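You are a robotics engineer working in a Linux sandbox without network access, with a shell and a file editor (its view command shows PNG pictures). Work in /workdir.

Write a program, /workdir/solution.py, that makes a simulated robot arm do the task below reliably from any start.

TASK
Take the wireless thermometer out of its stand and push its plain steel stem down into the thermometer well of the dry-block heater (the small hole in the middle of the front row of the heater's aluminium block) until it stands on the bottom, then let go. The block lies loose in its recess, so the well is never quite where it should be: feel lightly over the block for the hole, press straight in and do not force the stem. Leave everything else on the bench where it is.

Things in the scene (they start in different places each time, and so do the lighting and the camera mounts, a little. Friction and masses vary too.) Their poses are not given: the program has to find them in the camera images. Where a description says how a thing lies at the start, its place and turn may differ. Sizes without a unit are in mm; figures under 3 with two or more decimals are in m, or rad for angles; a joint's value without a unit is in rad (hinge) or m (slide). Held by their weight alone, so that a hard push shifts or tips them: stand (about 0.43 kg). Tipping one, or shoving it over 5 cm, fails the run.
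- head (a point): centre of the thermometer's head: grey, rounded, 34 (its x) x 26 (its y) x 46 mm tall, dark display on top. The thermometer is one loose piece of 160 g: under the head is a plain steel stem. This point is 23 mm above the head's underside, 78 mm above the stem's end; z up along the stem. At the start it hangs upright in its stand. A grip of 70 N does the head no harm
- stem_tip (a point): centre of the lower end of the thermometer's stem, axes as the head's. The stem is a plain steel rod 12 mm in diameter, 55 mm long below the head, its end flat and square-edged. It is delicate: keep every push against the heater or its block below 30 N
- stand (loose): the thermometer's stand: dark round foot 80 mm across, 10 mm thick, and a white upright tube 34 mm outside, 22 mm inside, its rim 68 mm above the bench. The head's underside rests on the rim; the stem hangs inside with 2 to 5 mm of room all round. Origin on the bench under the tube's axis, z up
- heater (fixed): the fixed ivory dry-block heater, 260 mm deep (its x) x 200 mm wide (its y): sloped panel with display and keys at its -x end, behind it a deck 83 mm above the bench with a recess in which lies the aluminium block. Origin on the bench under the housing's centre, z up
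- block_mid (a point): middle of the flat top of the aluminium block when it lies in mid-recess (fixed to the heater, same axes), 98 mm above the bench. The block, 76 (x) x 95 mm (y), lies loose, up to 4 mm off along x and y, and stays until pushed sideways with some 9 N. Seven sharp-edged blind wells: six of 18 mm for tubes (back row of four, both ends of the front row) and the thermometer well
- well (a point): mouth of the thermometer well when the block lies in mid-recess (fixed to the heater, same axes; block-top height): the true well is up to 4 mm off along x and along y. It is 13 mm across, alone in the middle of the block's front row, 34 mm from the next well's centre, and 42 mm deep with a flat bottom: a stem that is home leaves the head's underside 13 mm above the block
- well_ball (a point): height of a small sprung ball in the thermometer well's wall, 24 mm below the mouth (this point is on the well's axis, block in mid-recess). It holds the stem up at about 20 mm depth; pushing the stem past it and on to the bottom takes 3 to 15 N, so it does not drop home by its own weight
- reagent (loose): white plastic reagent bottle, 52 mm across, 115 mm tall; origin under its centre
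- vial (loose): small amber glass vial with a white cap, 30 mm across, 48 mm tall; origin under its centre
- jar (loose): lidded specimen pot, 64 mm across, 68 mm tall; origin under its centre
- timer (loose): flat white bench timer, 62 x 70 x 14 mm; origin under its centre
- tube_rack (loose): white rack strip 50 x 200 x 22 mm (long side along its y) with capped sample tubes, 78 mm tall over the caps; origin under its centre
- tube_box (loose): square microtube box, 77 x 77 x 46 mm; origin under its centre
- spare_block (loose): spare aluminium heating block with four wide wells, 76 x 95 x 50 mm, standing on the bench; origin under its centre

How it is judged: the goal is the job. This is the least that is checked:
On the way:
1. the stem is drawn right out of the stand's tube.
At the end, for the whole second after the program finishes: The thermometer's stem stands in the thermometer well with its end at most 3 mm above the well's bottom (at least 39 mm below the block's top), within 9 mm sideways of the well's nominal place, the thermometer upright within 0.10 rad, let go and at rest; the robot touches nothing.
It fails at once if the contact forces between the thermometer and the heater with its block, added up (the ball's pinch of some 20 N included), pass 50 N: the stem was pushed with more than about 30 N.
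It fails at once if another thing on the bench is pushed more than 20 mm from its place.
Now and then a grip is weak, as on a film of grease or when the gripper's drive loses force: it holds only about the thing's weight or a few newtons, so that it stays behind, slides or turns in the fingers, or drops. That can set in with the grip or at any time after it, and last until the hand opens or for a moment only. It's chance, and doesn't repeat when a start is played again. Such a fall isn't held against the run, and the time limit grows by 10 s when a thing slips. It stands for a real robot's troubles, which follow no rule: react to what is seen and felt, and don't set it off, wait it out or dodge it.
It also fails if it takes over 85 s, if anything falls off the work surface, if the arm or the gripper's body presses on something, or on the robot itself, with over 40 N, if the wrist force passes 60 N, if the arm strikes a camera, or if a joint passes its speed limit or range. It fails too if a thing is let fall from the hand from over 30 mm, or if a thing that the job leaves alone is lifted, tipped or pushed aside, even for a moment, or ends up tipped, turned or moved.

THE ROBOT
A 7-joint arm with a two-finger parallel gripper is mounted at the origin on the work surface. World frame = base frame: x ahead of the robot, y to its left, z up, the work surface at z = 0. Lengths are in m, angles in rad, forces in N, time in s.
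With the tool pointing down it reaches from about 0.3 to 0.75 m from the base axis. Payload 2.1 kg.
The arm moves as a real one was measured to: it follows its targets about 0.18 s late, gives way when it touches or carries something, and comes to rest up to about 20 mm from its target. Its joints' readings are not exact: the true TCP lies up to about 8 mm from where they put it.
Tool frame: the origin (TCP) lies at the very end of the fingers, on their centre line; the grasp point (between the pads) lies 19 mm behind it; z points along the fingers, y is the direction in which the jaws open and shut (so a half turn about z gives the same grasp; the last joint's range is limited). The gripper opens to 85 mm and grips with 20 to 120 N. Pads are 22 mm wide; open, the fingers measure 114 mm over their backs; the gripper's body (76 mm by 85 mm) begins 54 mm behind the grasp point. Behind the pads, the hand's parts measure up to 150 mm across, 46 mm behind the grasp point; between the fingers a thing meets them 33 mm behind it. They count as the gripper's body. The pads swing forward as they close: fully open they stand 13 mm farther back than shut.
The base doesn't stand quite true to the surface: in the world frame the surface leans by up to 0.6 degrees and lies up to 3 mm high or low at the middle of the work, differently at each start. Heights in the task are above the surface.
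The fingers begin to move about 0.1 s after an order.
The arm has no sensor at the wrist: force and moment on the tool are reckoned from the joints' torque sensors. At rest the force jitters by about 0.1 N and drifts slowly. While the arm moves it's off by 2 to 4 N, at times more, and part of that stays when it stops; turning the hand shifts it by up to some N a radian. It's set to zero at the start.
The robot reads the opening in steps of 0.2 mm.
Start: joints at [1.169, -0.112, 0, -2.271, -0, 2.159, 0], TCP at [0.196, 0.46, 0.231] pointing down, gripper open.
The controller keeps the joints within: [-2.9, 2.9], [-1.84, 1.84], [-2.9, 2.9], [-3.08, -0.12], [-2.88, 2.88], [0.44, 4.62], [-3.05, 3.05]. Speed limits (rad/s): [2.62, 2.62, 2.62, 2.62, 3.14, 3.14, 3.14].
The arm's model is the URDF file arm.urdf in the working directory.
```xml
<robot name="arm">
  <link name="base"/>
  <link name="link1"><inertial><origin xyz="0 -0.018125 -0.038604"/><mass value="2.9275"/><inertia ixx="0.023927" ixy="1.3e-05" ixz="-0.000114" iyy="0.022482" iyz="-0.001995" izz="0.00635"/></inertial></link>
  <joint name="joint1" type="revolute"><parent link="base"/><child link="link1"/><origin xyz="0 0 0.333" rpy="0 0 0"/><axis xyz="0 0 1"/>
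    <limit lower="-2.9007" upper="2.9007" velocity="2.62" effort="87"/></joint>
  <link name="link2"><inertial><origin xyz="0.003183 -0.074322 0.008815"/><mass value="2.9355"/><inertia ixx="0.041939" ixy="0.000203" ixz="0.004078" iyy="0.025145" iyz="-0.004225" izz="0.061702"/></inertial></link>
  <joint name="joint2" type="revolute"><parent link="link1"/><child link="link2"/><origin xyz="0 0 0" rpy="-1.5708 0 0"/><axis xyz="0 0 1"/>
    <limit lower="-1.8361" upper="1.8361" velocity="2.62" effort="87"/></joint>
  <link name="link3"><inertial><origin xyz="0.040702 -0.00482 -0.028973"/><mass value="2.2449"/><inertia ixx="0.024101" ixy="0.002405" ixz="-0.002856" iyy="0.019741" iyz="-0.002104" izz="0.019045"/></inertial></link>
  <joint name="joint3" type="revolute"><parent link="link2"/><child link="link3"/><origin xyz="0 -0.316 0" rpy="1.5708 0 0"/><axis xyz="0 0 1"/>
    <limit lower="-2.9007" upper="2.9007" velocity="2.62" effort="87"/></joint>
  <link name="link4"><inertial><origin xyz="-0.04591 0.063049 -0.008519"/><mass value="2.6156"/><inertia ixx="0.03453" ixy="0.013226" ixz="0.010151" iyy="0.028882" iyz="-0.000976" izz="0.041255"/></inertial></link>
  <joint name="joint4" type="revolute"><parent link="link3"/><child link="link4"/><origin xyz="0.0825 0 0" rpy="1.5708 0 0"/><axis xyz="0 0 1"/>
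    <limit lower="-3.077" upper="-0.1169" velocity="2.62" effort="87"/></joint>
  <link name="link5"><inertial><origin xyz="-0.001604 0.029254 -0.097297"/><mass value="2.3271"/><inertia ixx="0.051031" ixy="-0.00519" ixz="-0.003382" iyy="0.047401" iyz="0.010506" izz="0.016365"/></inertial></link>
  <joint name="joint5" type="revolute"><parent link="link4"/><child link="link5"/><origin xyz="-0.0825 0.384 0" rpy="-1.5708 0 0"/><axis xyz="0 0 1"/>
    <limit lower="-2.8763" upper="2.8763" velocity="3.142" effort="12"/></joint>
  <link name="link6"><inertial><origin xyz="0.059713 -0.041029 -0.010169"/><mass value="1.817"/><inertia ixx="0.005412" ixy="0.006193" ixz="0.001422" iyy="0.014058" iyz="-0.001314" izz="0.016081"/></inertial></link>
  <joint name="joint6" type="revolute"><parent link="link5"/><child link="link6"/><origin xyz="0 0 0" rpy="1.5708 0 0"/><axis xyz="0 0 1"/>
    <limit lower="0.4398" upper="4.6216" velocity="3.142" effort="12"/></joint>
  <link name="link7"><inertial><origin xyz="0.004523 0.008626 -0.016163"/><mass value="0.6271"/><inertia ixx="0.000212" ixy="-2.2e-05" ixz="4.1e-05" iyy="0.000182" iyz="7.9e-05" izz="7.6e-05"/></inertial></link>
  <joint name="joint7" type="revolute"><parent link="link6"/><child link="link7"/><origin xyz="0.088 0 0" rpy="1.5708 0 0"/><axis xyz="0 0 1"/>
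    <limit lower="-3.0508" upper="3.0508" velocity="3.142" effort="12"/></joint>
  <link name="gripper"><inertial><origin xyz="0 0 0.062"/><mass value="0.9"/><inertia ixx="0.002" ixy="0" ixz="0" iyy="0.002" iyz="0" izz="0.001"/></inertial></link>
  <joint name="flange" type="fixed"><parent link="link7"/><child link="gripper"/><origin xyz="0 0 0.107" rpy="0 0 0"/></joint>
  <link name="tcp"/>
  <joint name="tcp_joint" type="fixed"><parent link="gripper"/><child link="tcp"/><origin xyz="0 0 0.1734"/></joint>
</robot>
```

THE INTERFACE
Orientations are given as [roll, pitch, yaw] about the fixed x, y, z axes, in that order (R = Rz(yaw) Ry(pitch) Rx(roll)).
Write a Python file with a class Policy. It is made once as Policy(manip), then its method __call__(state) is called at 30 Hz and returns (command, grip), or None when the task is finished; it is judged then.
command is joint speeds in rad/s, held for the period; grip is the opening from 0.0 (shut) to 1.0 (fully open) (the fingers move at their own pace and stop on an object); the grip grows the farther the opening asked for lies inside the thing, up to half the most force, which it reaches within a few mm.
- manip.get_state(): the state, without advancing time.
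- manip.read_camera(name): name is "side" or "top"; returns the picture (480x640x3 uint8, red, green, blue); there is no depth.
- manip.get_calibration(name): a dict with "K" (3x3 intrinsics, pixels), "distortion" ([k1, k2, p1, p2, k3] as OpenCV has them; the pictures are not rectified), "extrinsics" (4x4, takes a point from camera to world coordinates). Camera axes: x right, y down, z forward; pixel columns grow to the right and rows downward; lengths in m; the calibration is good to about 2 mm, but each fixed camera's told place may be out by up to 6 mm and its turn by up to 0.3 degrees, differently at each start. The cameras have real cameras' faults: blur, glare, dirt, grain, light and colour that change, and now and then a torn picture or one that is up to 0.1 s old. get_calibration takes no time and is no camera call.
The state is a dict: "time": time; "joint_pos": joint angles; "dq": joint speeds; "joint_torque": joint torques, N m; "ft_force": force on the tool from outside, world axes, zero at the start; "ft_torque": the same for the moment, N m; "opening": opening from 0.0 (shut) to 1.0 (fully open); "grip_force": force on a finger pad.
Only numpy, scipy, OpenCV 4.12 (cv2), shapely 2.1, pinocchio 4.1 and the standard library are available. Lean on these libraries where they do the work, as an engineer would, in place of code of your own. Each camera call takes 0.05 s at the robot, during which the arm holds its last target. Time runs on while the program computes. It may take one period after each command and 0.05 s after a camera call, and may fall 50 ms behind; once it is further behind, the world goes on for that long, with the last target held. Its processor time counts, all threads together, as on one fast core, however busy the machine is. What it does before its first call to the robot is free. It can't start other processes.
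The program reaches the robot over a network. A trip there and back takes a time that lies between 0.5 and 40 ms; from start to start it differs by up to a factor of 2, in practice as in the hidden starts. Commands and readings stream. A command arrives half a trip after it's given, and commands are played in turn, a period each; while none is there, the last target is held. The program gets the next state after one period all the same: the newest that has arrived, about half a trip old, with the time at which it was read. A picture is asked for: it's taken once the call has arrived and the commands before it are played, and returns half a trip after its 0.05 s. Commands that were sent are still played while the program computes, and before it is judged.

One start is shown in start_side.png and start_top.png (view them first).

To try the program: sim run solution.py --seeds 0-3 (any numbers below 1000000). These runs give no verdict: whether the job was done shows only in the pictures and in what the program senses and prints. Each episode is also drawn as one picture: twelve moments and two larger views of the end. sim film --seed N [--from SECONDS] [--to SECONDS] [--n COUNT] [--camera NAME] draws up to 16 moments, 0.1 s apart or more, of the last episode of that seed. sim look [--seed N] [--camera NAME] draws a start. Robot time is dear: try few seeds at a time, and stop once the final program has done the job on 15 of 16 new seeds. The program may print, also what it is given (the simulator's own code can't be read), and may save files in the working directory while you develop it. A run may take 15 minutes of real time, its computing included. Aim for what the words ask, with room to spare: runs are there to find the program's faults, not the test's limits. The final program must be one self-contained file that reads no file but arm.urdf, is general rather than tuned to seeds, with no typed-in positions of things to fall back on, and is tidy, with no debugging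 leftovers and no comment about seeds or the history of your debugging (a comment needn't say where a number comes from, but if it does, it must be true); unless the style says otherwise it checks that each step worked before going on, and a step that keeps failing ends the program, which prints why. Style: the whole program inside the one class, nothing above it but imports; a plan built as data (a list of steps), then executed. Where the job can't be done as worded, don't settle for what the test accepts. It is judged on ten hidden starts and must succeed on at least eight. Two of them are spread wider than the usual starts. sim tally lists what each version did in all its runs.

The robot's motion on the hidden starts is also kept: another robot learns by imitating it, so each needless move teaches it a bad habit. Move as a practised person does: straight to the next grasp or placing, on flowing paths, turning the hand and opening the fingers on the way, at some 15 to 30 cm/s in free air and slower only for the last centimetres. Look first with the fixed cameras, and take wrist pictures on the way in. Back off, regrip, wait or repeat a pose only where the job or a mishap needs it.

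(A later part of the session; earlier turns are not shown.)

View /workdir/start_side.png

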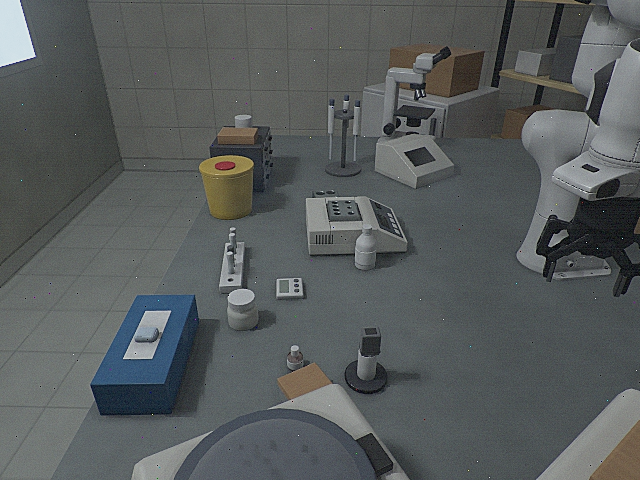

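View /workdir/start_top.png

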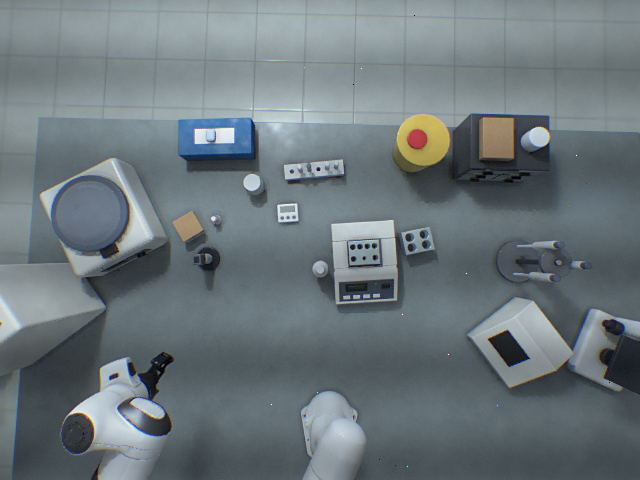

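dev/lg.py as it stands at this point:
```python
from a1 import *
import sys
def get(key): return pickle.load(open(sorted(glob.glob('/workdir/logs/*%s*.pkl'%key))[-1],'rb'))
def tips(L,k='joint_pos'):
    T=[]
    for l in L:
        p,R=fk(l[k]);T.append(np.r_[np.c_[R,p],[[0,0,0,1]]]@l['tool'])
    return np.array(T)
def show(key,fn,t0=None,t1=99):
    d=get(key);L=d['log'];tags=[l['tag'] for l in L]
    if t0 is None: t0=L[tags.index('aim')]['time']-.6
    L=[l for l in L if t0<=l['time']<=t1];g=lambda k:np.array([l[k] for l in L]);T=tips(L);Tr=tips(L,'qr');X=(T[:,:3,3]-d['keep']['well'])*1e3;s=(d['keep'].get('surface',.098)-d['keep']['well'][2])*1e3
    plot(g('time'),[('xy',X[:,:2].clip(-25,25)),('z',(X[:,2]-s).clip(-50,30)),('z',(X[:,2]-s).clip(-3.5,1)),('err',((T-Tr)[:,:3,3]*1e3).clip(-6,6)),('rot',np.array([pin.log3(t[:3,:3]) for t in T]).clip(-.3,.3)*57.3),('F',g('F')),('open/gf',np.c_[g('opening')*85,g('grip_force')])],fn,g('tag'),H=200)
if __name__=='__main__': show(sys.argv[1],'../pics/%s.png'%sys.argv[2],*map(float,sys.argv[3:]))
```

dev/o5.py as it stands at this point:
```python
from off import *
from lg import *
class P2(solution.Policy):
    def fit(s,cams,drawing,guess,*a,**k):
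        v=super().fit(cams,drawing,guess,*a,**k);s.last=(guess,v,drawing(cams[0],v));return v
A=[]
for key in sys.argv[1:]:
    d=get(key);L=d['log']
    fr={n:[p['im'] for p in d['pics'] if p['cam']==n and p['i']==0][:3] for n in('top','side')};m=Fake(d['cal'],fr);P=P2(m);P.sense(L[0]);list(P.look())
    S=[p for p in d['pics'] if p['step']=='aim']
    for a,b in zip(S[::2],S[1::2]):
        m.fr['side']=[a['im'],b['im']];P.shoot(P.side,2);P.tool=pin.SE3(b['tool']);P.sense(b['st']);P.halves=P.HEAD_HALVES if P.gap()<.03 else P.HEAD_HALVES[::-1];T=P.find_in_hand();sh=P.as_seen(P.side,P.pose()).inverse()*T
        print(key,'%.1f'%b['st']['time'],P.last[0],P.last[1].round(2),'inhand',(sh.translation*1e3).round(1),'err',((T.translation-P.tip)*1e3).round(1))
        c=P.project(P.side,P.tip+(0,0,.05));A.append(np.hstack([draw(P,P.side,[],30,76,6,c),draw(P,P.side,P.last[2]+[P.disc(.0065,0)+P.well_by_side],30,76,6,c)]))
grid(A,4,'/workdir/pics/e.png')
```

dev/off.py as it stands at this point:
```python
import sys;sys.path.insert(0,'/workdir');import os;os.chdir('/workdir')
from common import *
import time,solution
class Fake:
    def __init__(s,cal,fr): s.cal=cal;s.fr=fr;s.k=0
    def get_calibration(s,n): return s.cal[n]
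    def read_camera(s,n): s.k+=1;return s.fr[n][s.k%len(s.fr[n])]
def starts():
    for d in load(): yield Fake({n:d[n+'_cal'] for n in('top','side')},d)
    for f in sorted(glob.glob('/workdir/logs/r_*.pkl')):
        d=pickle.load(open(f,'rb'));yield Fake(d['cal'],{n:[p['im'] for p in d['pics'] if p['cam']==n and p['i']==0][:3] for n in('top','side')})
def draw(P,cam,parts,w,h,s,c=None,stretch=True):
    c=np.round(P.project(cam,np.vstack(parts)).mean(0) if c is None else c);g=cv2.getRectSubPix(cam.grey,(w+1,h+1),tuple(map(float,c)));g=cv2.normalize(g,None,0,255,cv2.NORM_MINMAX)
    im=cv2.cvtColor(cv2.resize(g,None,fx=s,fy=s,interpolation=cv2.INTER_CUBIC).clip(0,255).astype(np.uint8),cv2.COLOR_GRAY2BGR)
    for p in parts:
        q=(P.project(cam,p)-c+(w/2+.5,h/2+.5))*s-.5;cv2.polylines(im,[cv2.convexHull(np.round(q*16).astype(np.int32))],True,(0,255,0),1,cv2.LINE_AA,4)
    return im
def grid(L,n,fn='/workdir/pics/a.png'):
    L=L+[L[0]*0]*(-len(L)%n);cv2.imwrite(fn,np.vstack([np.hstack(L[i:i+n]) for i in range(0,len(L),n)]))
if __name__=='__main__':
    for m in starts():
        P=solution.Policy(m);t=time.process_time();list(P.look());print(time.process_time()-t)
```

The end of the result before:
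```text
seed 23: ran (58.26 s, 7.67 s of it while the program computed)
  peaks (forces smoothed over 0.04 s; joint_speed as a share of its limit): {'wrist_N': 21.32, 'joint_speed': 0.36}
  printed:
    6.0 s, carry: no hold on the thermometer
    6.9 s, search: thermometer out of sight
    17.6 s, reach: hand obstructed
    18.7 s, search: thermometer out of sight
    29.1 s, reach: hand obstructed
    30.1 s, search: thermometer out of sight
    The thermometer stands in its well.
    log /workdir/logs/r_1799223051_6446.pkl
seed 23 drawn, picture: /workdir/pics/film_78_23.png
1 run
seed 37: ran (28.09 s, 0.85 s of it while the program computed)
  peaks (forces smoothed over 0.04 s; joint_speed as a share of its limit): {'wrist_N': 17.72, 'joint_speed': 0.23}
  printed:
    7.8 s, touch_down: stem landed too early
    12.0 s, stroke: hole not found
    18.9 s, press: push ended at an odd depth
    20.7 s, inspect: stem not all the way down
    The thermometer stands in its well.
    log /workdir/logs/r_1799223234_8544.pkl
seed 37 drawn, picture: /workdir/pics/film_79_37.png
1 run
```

```bash
cd /workdir; sim film --seed 23 --from 15 --to 50 --n 16; cd dev; export OMP_NUM_THREADS=1; python3 lg.py 1799223051 a 14 58;  python3 lg.py 1799223234 b 6.5 28; python3 o5.py 1799223234
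```

View /workdir/pics/film_78_23.png

View /workdir/pics/a.png

View /workdir/pics/b.png

View /workdir/pics/e.png

```text
picture: /workdir/pics/part_4_23.png
1799223234 6.9 [ 0.      0.      1.      0.     -0.0698] [ 0.39 -1.88  0.2   0.   -0.04] inhand [2.4 0.  0. ] err [2.2 3.2 0.6]
1799223234 8.9 [ 0.      0.     -1.      6.     -0.0698] [-0.92 -0.31 -0.89  6.22 -0.07] inhand [  7.9   3.9 -15.1] err [  7.1  11.  -13.2]
1799223234 13.6 [0. 0. 1. 0. 0.] [-0.41 -1.45 -0.13  0.32  0.05] inhand [-3.2  0.2 -0.7] err [-3.4  3.1 -0. ]
```

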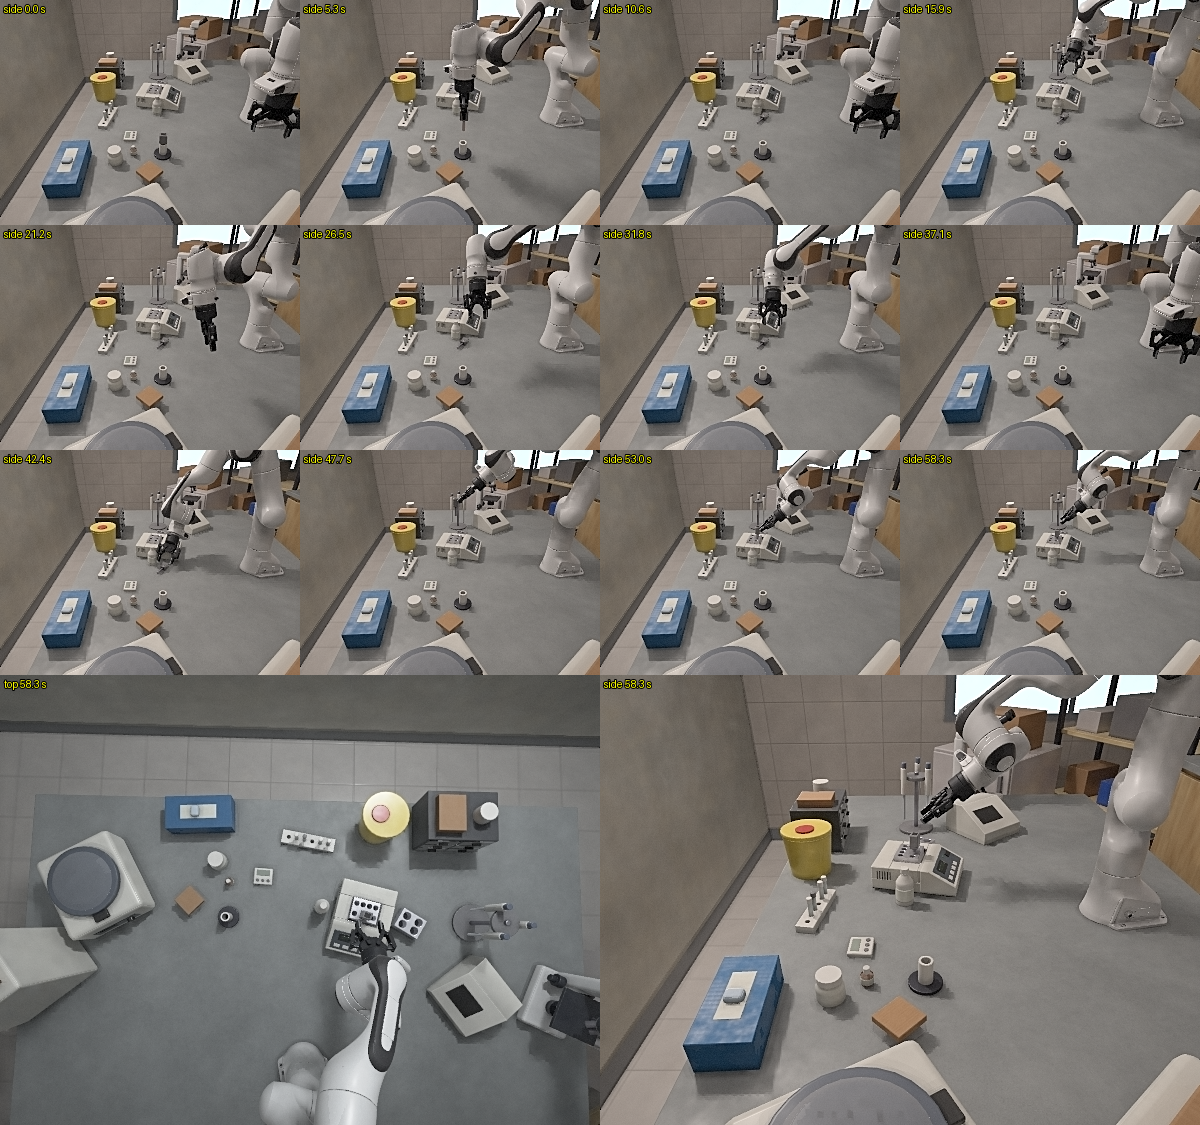

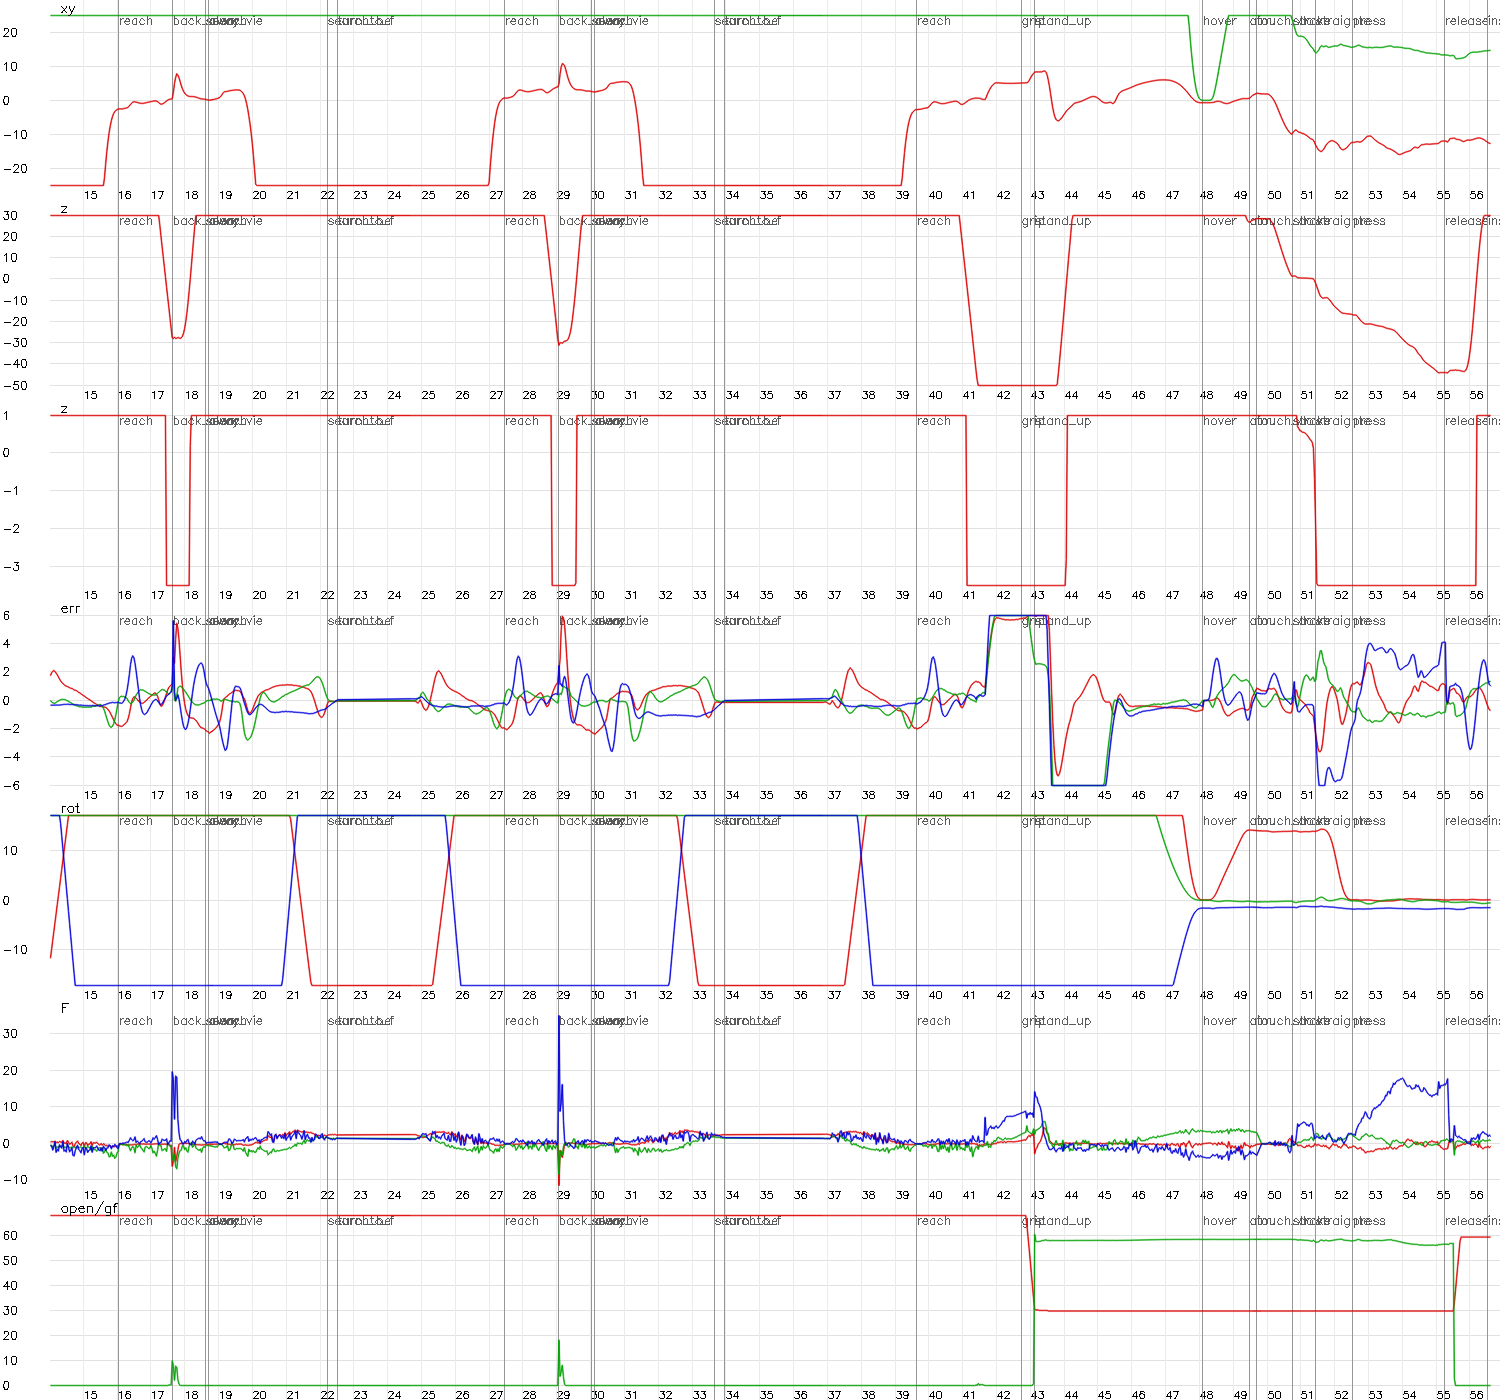

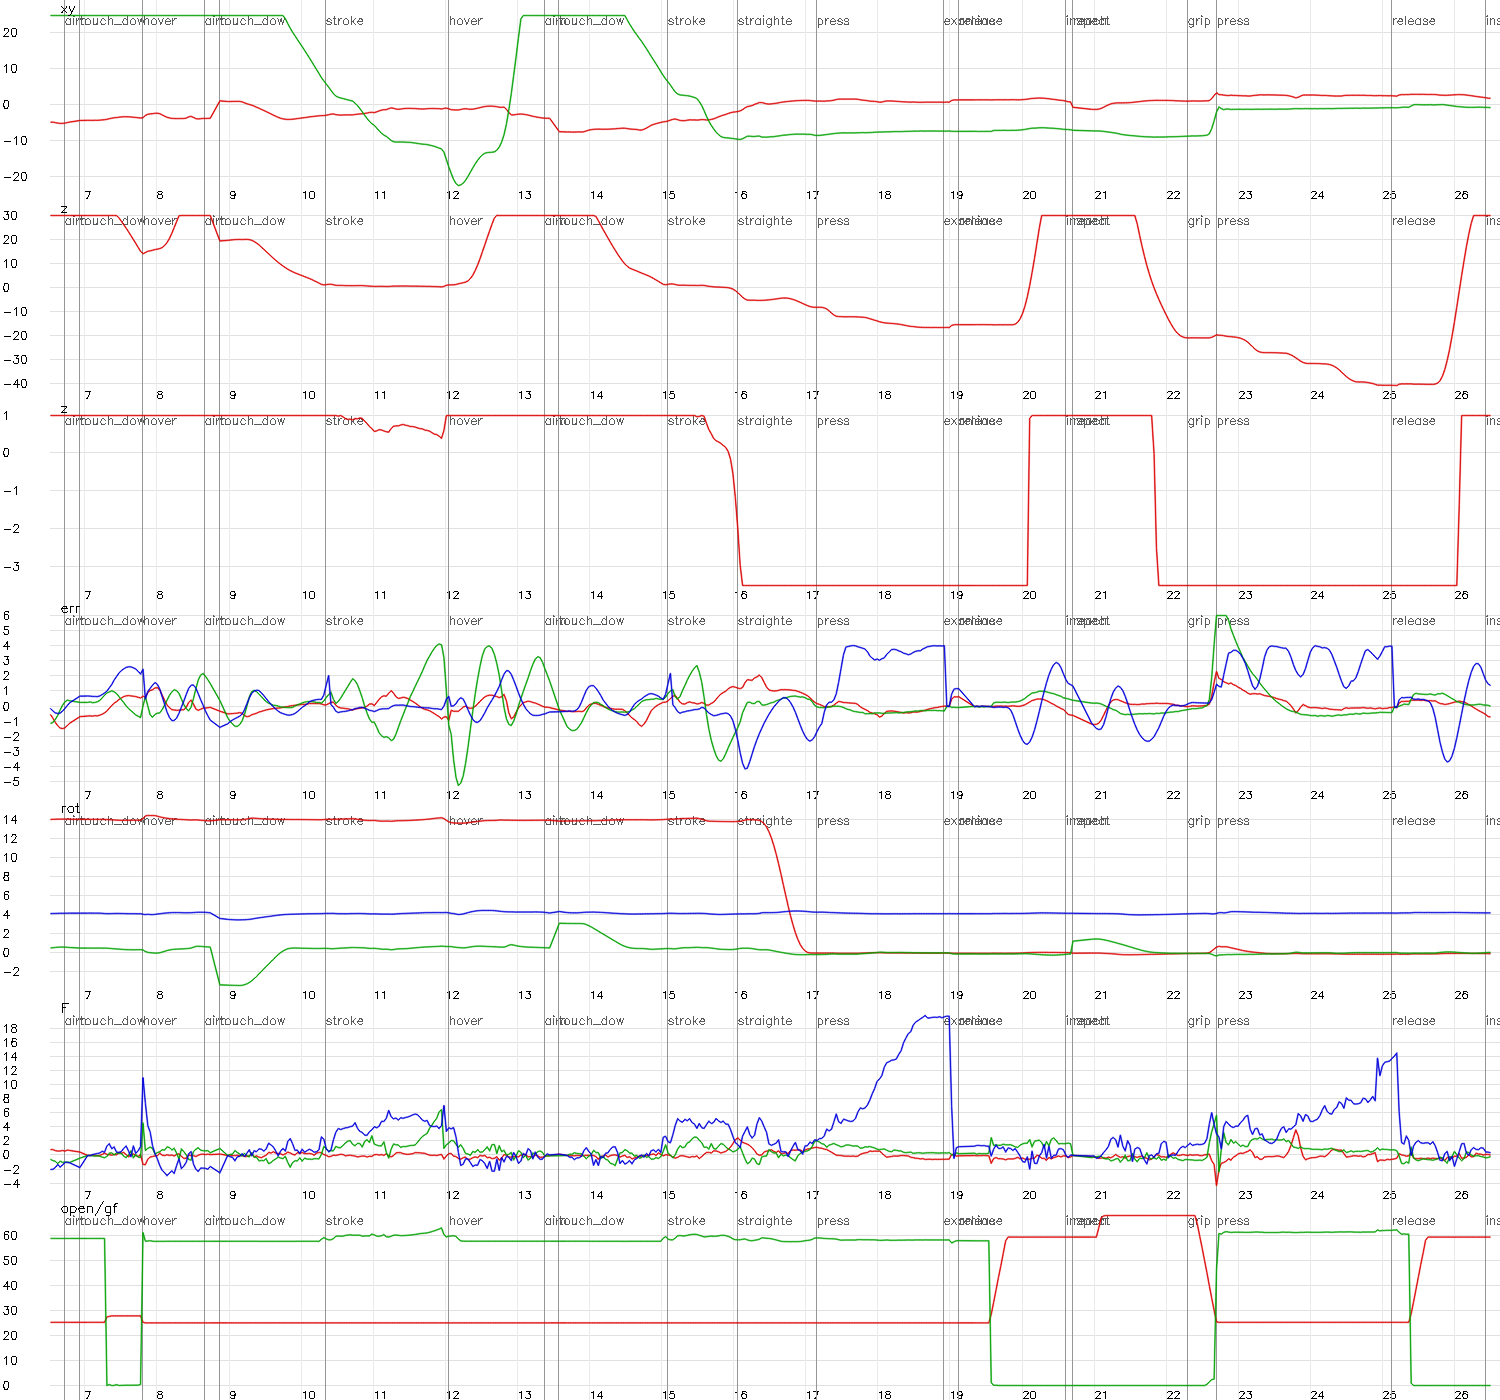

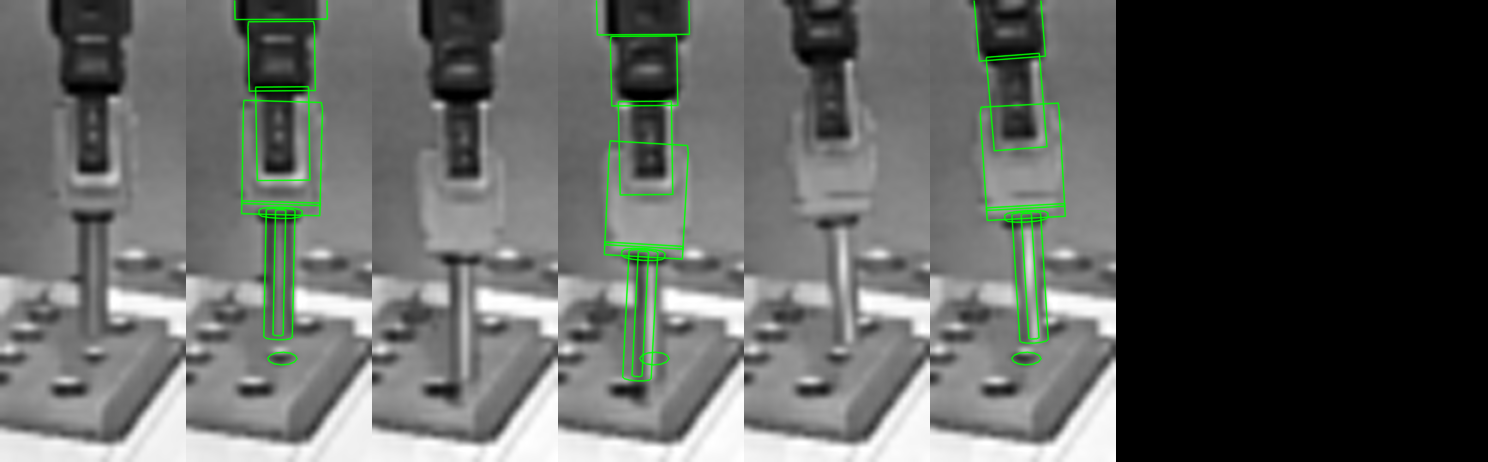

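```bash
cd /workdir/dev; cat g1.py; cat b1.py; ls ../logs | wc -l
```

```text
from lg import *
fs=sorted(glob.glob('/workdir/logs/r_*.pkl'))[int(sys.argv[1]):]
for f in fs:
    d=pickle.load(open(f,'rb'));L=d['log'];g=lambda k:np.array([l[k] for l in L]);gf=g('grip_force');o=g('opening')*85;t=g('time');tg=g('tag');last=0;s=[]
    for i in range(len(L)):
        if abs(gf[i]-last)>4: s.append('%s@%.2f:%.0fN/%.1f'%(tg[i],t[i],gf[i],o[i]));last=gf[i]
    K=d['keep'];print(f[-10:],' '.join(s),'surf %.1f'%(K.get('surface',0)*1e3))
    if 'mouth' in K:
        X=tips(L)[:,:3,3];a=K['ahead'];c=np.cross([0,0,1],a);ray=K['mouth']-d['cal']['side']['extrinsics'][:3,3];m=K['mouth']+ray/ray[2]*(K['surface']-K['mouth'][2]);o=[]
        for dp in(0,.0025,.006,.016,.04):
            k=np.nonzero((X[:,2]<=K['surface']+.00145-dp+1e-5)&(np.cumsum(tg=='touch_down')>0))[0]
            if len(k): o.append('%.1f,%.1f'%((X[k[0]]-m)@c*1e3,(X[k[0]]-m)@a*1e3))
        print('    across,ahead of mouth at dips:',' | '.join(o))
from off import *
from lg import *
seen=set()
for f in sorted(glob.glob('/workdir/logs/r_*.pkl'))[::-1]:
    d=pickle.load(open(f,'rb'));L=d['log'];key=d['cal']['top']['extrinsics'][0,3]
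    if key in seen or L[-1]['tag'] not in('release','inspect') or '22138' in f: continue
    seen.add(key)
    fr={n:[p['im'] for p in d['pics'] if p['cam']==n and p['i']==0][:3] for n in('top','side')};m=Fake(d['cal'],fr);P=solution.Policy(m);P.sense(L[0]);list(P.look())
    tg=[l['tag'] for l in L];h=P.pose(L[tg.index('release')]['joint_pos']).translation-P.well+(0,0,.042);r=P.well*(1,1,0);n=np.linalg.norm(r);r/=n;t=np.cross(P.UP,r)
    S=lambda cam,v:P.stand_parts(cam,v)[:3];a=(P.stand+0 if 0 else P.thermometer.translation*(1,1,0)+P.side.offset)[:2];cam=P.side;cam.behind=cam.behind*0
    a=P.fit([cam],lambda c,v:P.stand_parts(c,v[:2],v[2:],np.arctan2(*P.thermometer.rotation[1::-1,0])),np.r_[a,0,0],1e-3)[:2];m.fr['side']=[[p['im'] for p in d['pics'] if p['cam']=='side'][-1]];P.shoot(cam,1);b=P.fit([cam],S,a,1e-3)
    print(f[-10:],'hole(FK)-well: radial %.1f tang %.1f z %.1f'%(h@r*1e3,h@t*1e3,h[2]*1e3),'r %.2f'%n,'stand moved',((b-a)*1e3).round(1))
46
```

```bash
cd /workdir/dev; cat > o9.py <<'EOF'
from off import *
from lg import *
import importlib
cache='/workdir/data/aims.pkl'
def build():
    C=[]
    for f in sorted(glob.glob('/workdir/logs/[rd]_*.pkl'),key=lambda f:f.split('_')[1]):
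        d=pickle.load(open(f,'rb'));L=d['log'];tg=[l['tag'] for l in L]
        if 'release' not in tg or 'aim' not in tg or '22138' in f or 'tool' not in d['pics'][0]: continue
        S=[p for p in d['pics'] if p['step']=='aim']
        i=tg.index('release');S=[p for p in S if p['i']<i][-2:]
        fr={n:[p['im'] for p in d['pics'] if p['cam']==n and p['i']==0][:3] for n in('top','side')}
        j=max(k for k in range(i) if tg[k]=='straighten')
        C.append(dict(f=f[-20:],cal=d['cal'],fr=fr,S=S,L0=L[0],end=L[j],n=len([p for p in d['pics'] if p['step']=='aim'])//2))
    return C
def prep():
    out=[]
    for c in build():
        m=Fake(c['cal'],c['fr']);P=solution.Policy(m);P.sense(c['L0']);list(P.look());a,b=c['S']
        m.fr=dict(m.fr,side=[a['im'],b['im']]);P.shoot(P.side,2);P.tool=pin.SE3(b['tool']);P.sense(b['st']);P.halves=P.HEAD_HALVES if P.gap()<.03 else P.HEAD_HALVES[::-1]
        q=c['end']['joint_pos'];j=[l for l in [c['L0']]][0]['joint_pos'][0]
        if abs(j-1.169)<abs(j-1.181): q=q+P.READING_ERROR
        out.append((c['f'],c['n'],P,P.pose(q).translation.copy()))
    return out
def evaluate(out,fn):
    E=[]
    for f,n,P,seat in out:
        T=fn(P);ch=P.as_seen(P.side,P.pose()).inverse()*T;mouth=P.well_by_side-(T.translation-P.pose().translation)
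        E.append([(seat-mouth)@P.across*1e3,np.degrees(pin.log3(ch.rotation)[1]),ch.translation[2]*1e3])
    return np.array(E)
if __name__=='__main__':
    out=prep();E=evaluate(out,lambda P:P.find_in_hand())
    for (f,n,_,_),e in zip(out,E): print(f,n,e.round(1))
    print(E.mean(0),E.std(0))
EOF
OMP_NUM_THREADS=1 python3 o9.py
```

```text
1799219711_15212.pkl 3 [ 4.4 -1.1  7.1]
1799219711_15213.pkl 1 [ 0.8 -0.2  3.7]
1799219711_15216.pkl 1 [ 1.  -0.   4.2]
1799219711_15214.pkl 1 [ 2.1  0.1 -3.3]
1799219842_19861.pkl 1 [0.7 0.1 4.2]
1799219842_19864.pkl 2 [ 3.7  3.7 -6.2]
1799219842_19867.pkl 3 [ 1.4  1.3 -3.8]
1799219842_19865.pkl 1 [ 2.1 -0.2 -8.8]
1799219925_22674.pkl 1 [ 1.3  0.2 -0.8]
_1799221012_3343.pkl 1 [ 1.7 -2.  -1.9]
_1799221013_3342.pkl 1 [ 2.4  0.5 -3.5]
_1799221013_3344.pkl 1 [ 0.3 -0.1 -1.1]
_1799221013_3340.pkl 1 [ 0.1 -1.   1.2]
_1799221065_5678.pkl 1 [ 0.3 -0.5  5.7]
_1799221065_5675.pkl 1 [-0.6  0.1 -2.1]
1799221230_14544.pkl 1 [ 1.8 -0.4  3.4]
1799221231_14541.pkl 1 [ 2.6 -0.4 -4.4]
1799221231_14545.pkl 1 [ 1.   0.4 -3. ]
1799221231_14540.pkl 1 [-0.2 -0.2  2.3]
1799221452_19886.pkl 1 [ 1.2 -1.3  1.5]
1799221531_20890.pkl 1 [ 2.1  0.1 -1.2]
1799221625_22239.pkl 1 [ 2.1 -0.9 -1.1]
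1799221969_26035.pkl 1 [ 0.4 -0.5  1.9]
1799222053_27407.pkl 1 [ 3.5 -1.3  2.2]
d_1799222230_581.pkl 2 [ 0.7 -0.9  3.2]
_1799223051_6446.pkl 1 [-1.9 -3.7 -2.6]
_1799223234_8544.pkl 3 [ 0.9  2.6 -0.7]
[ 1.3221 -0.2025 -0.1534] [1.3276 1.3233 3.7137]
```

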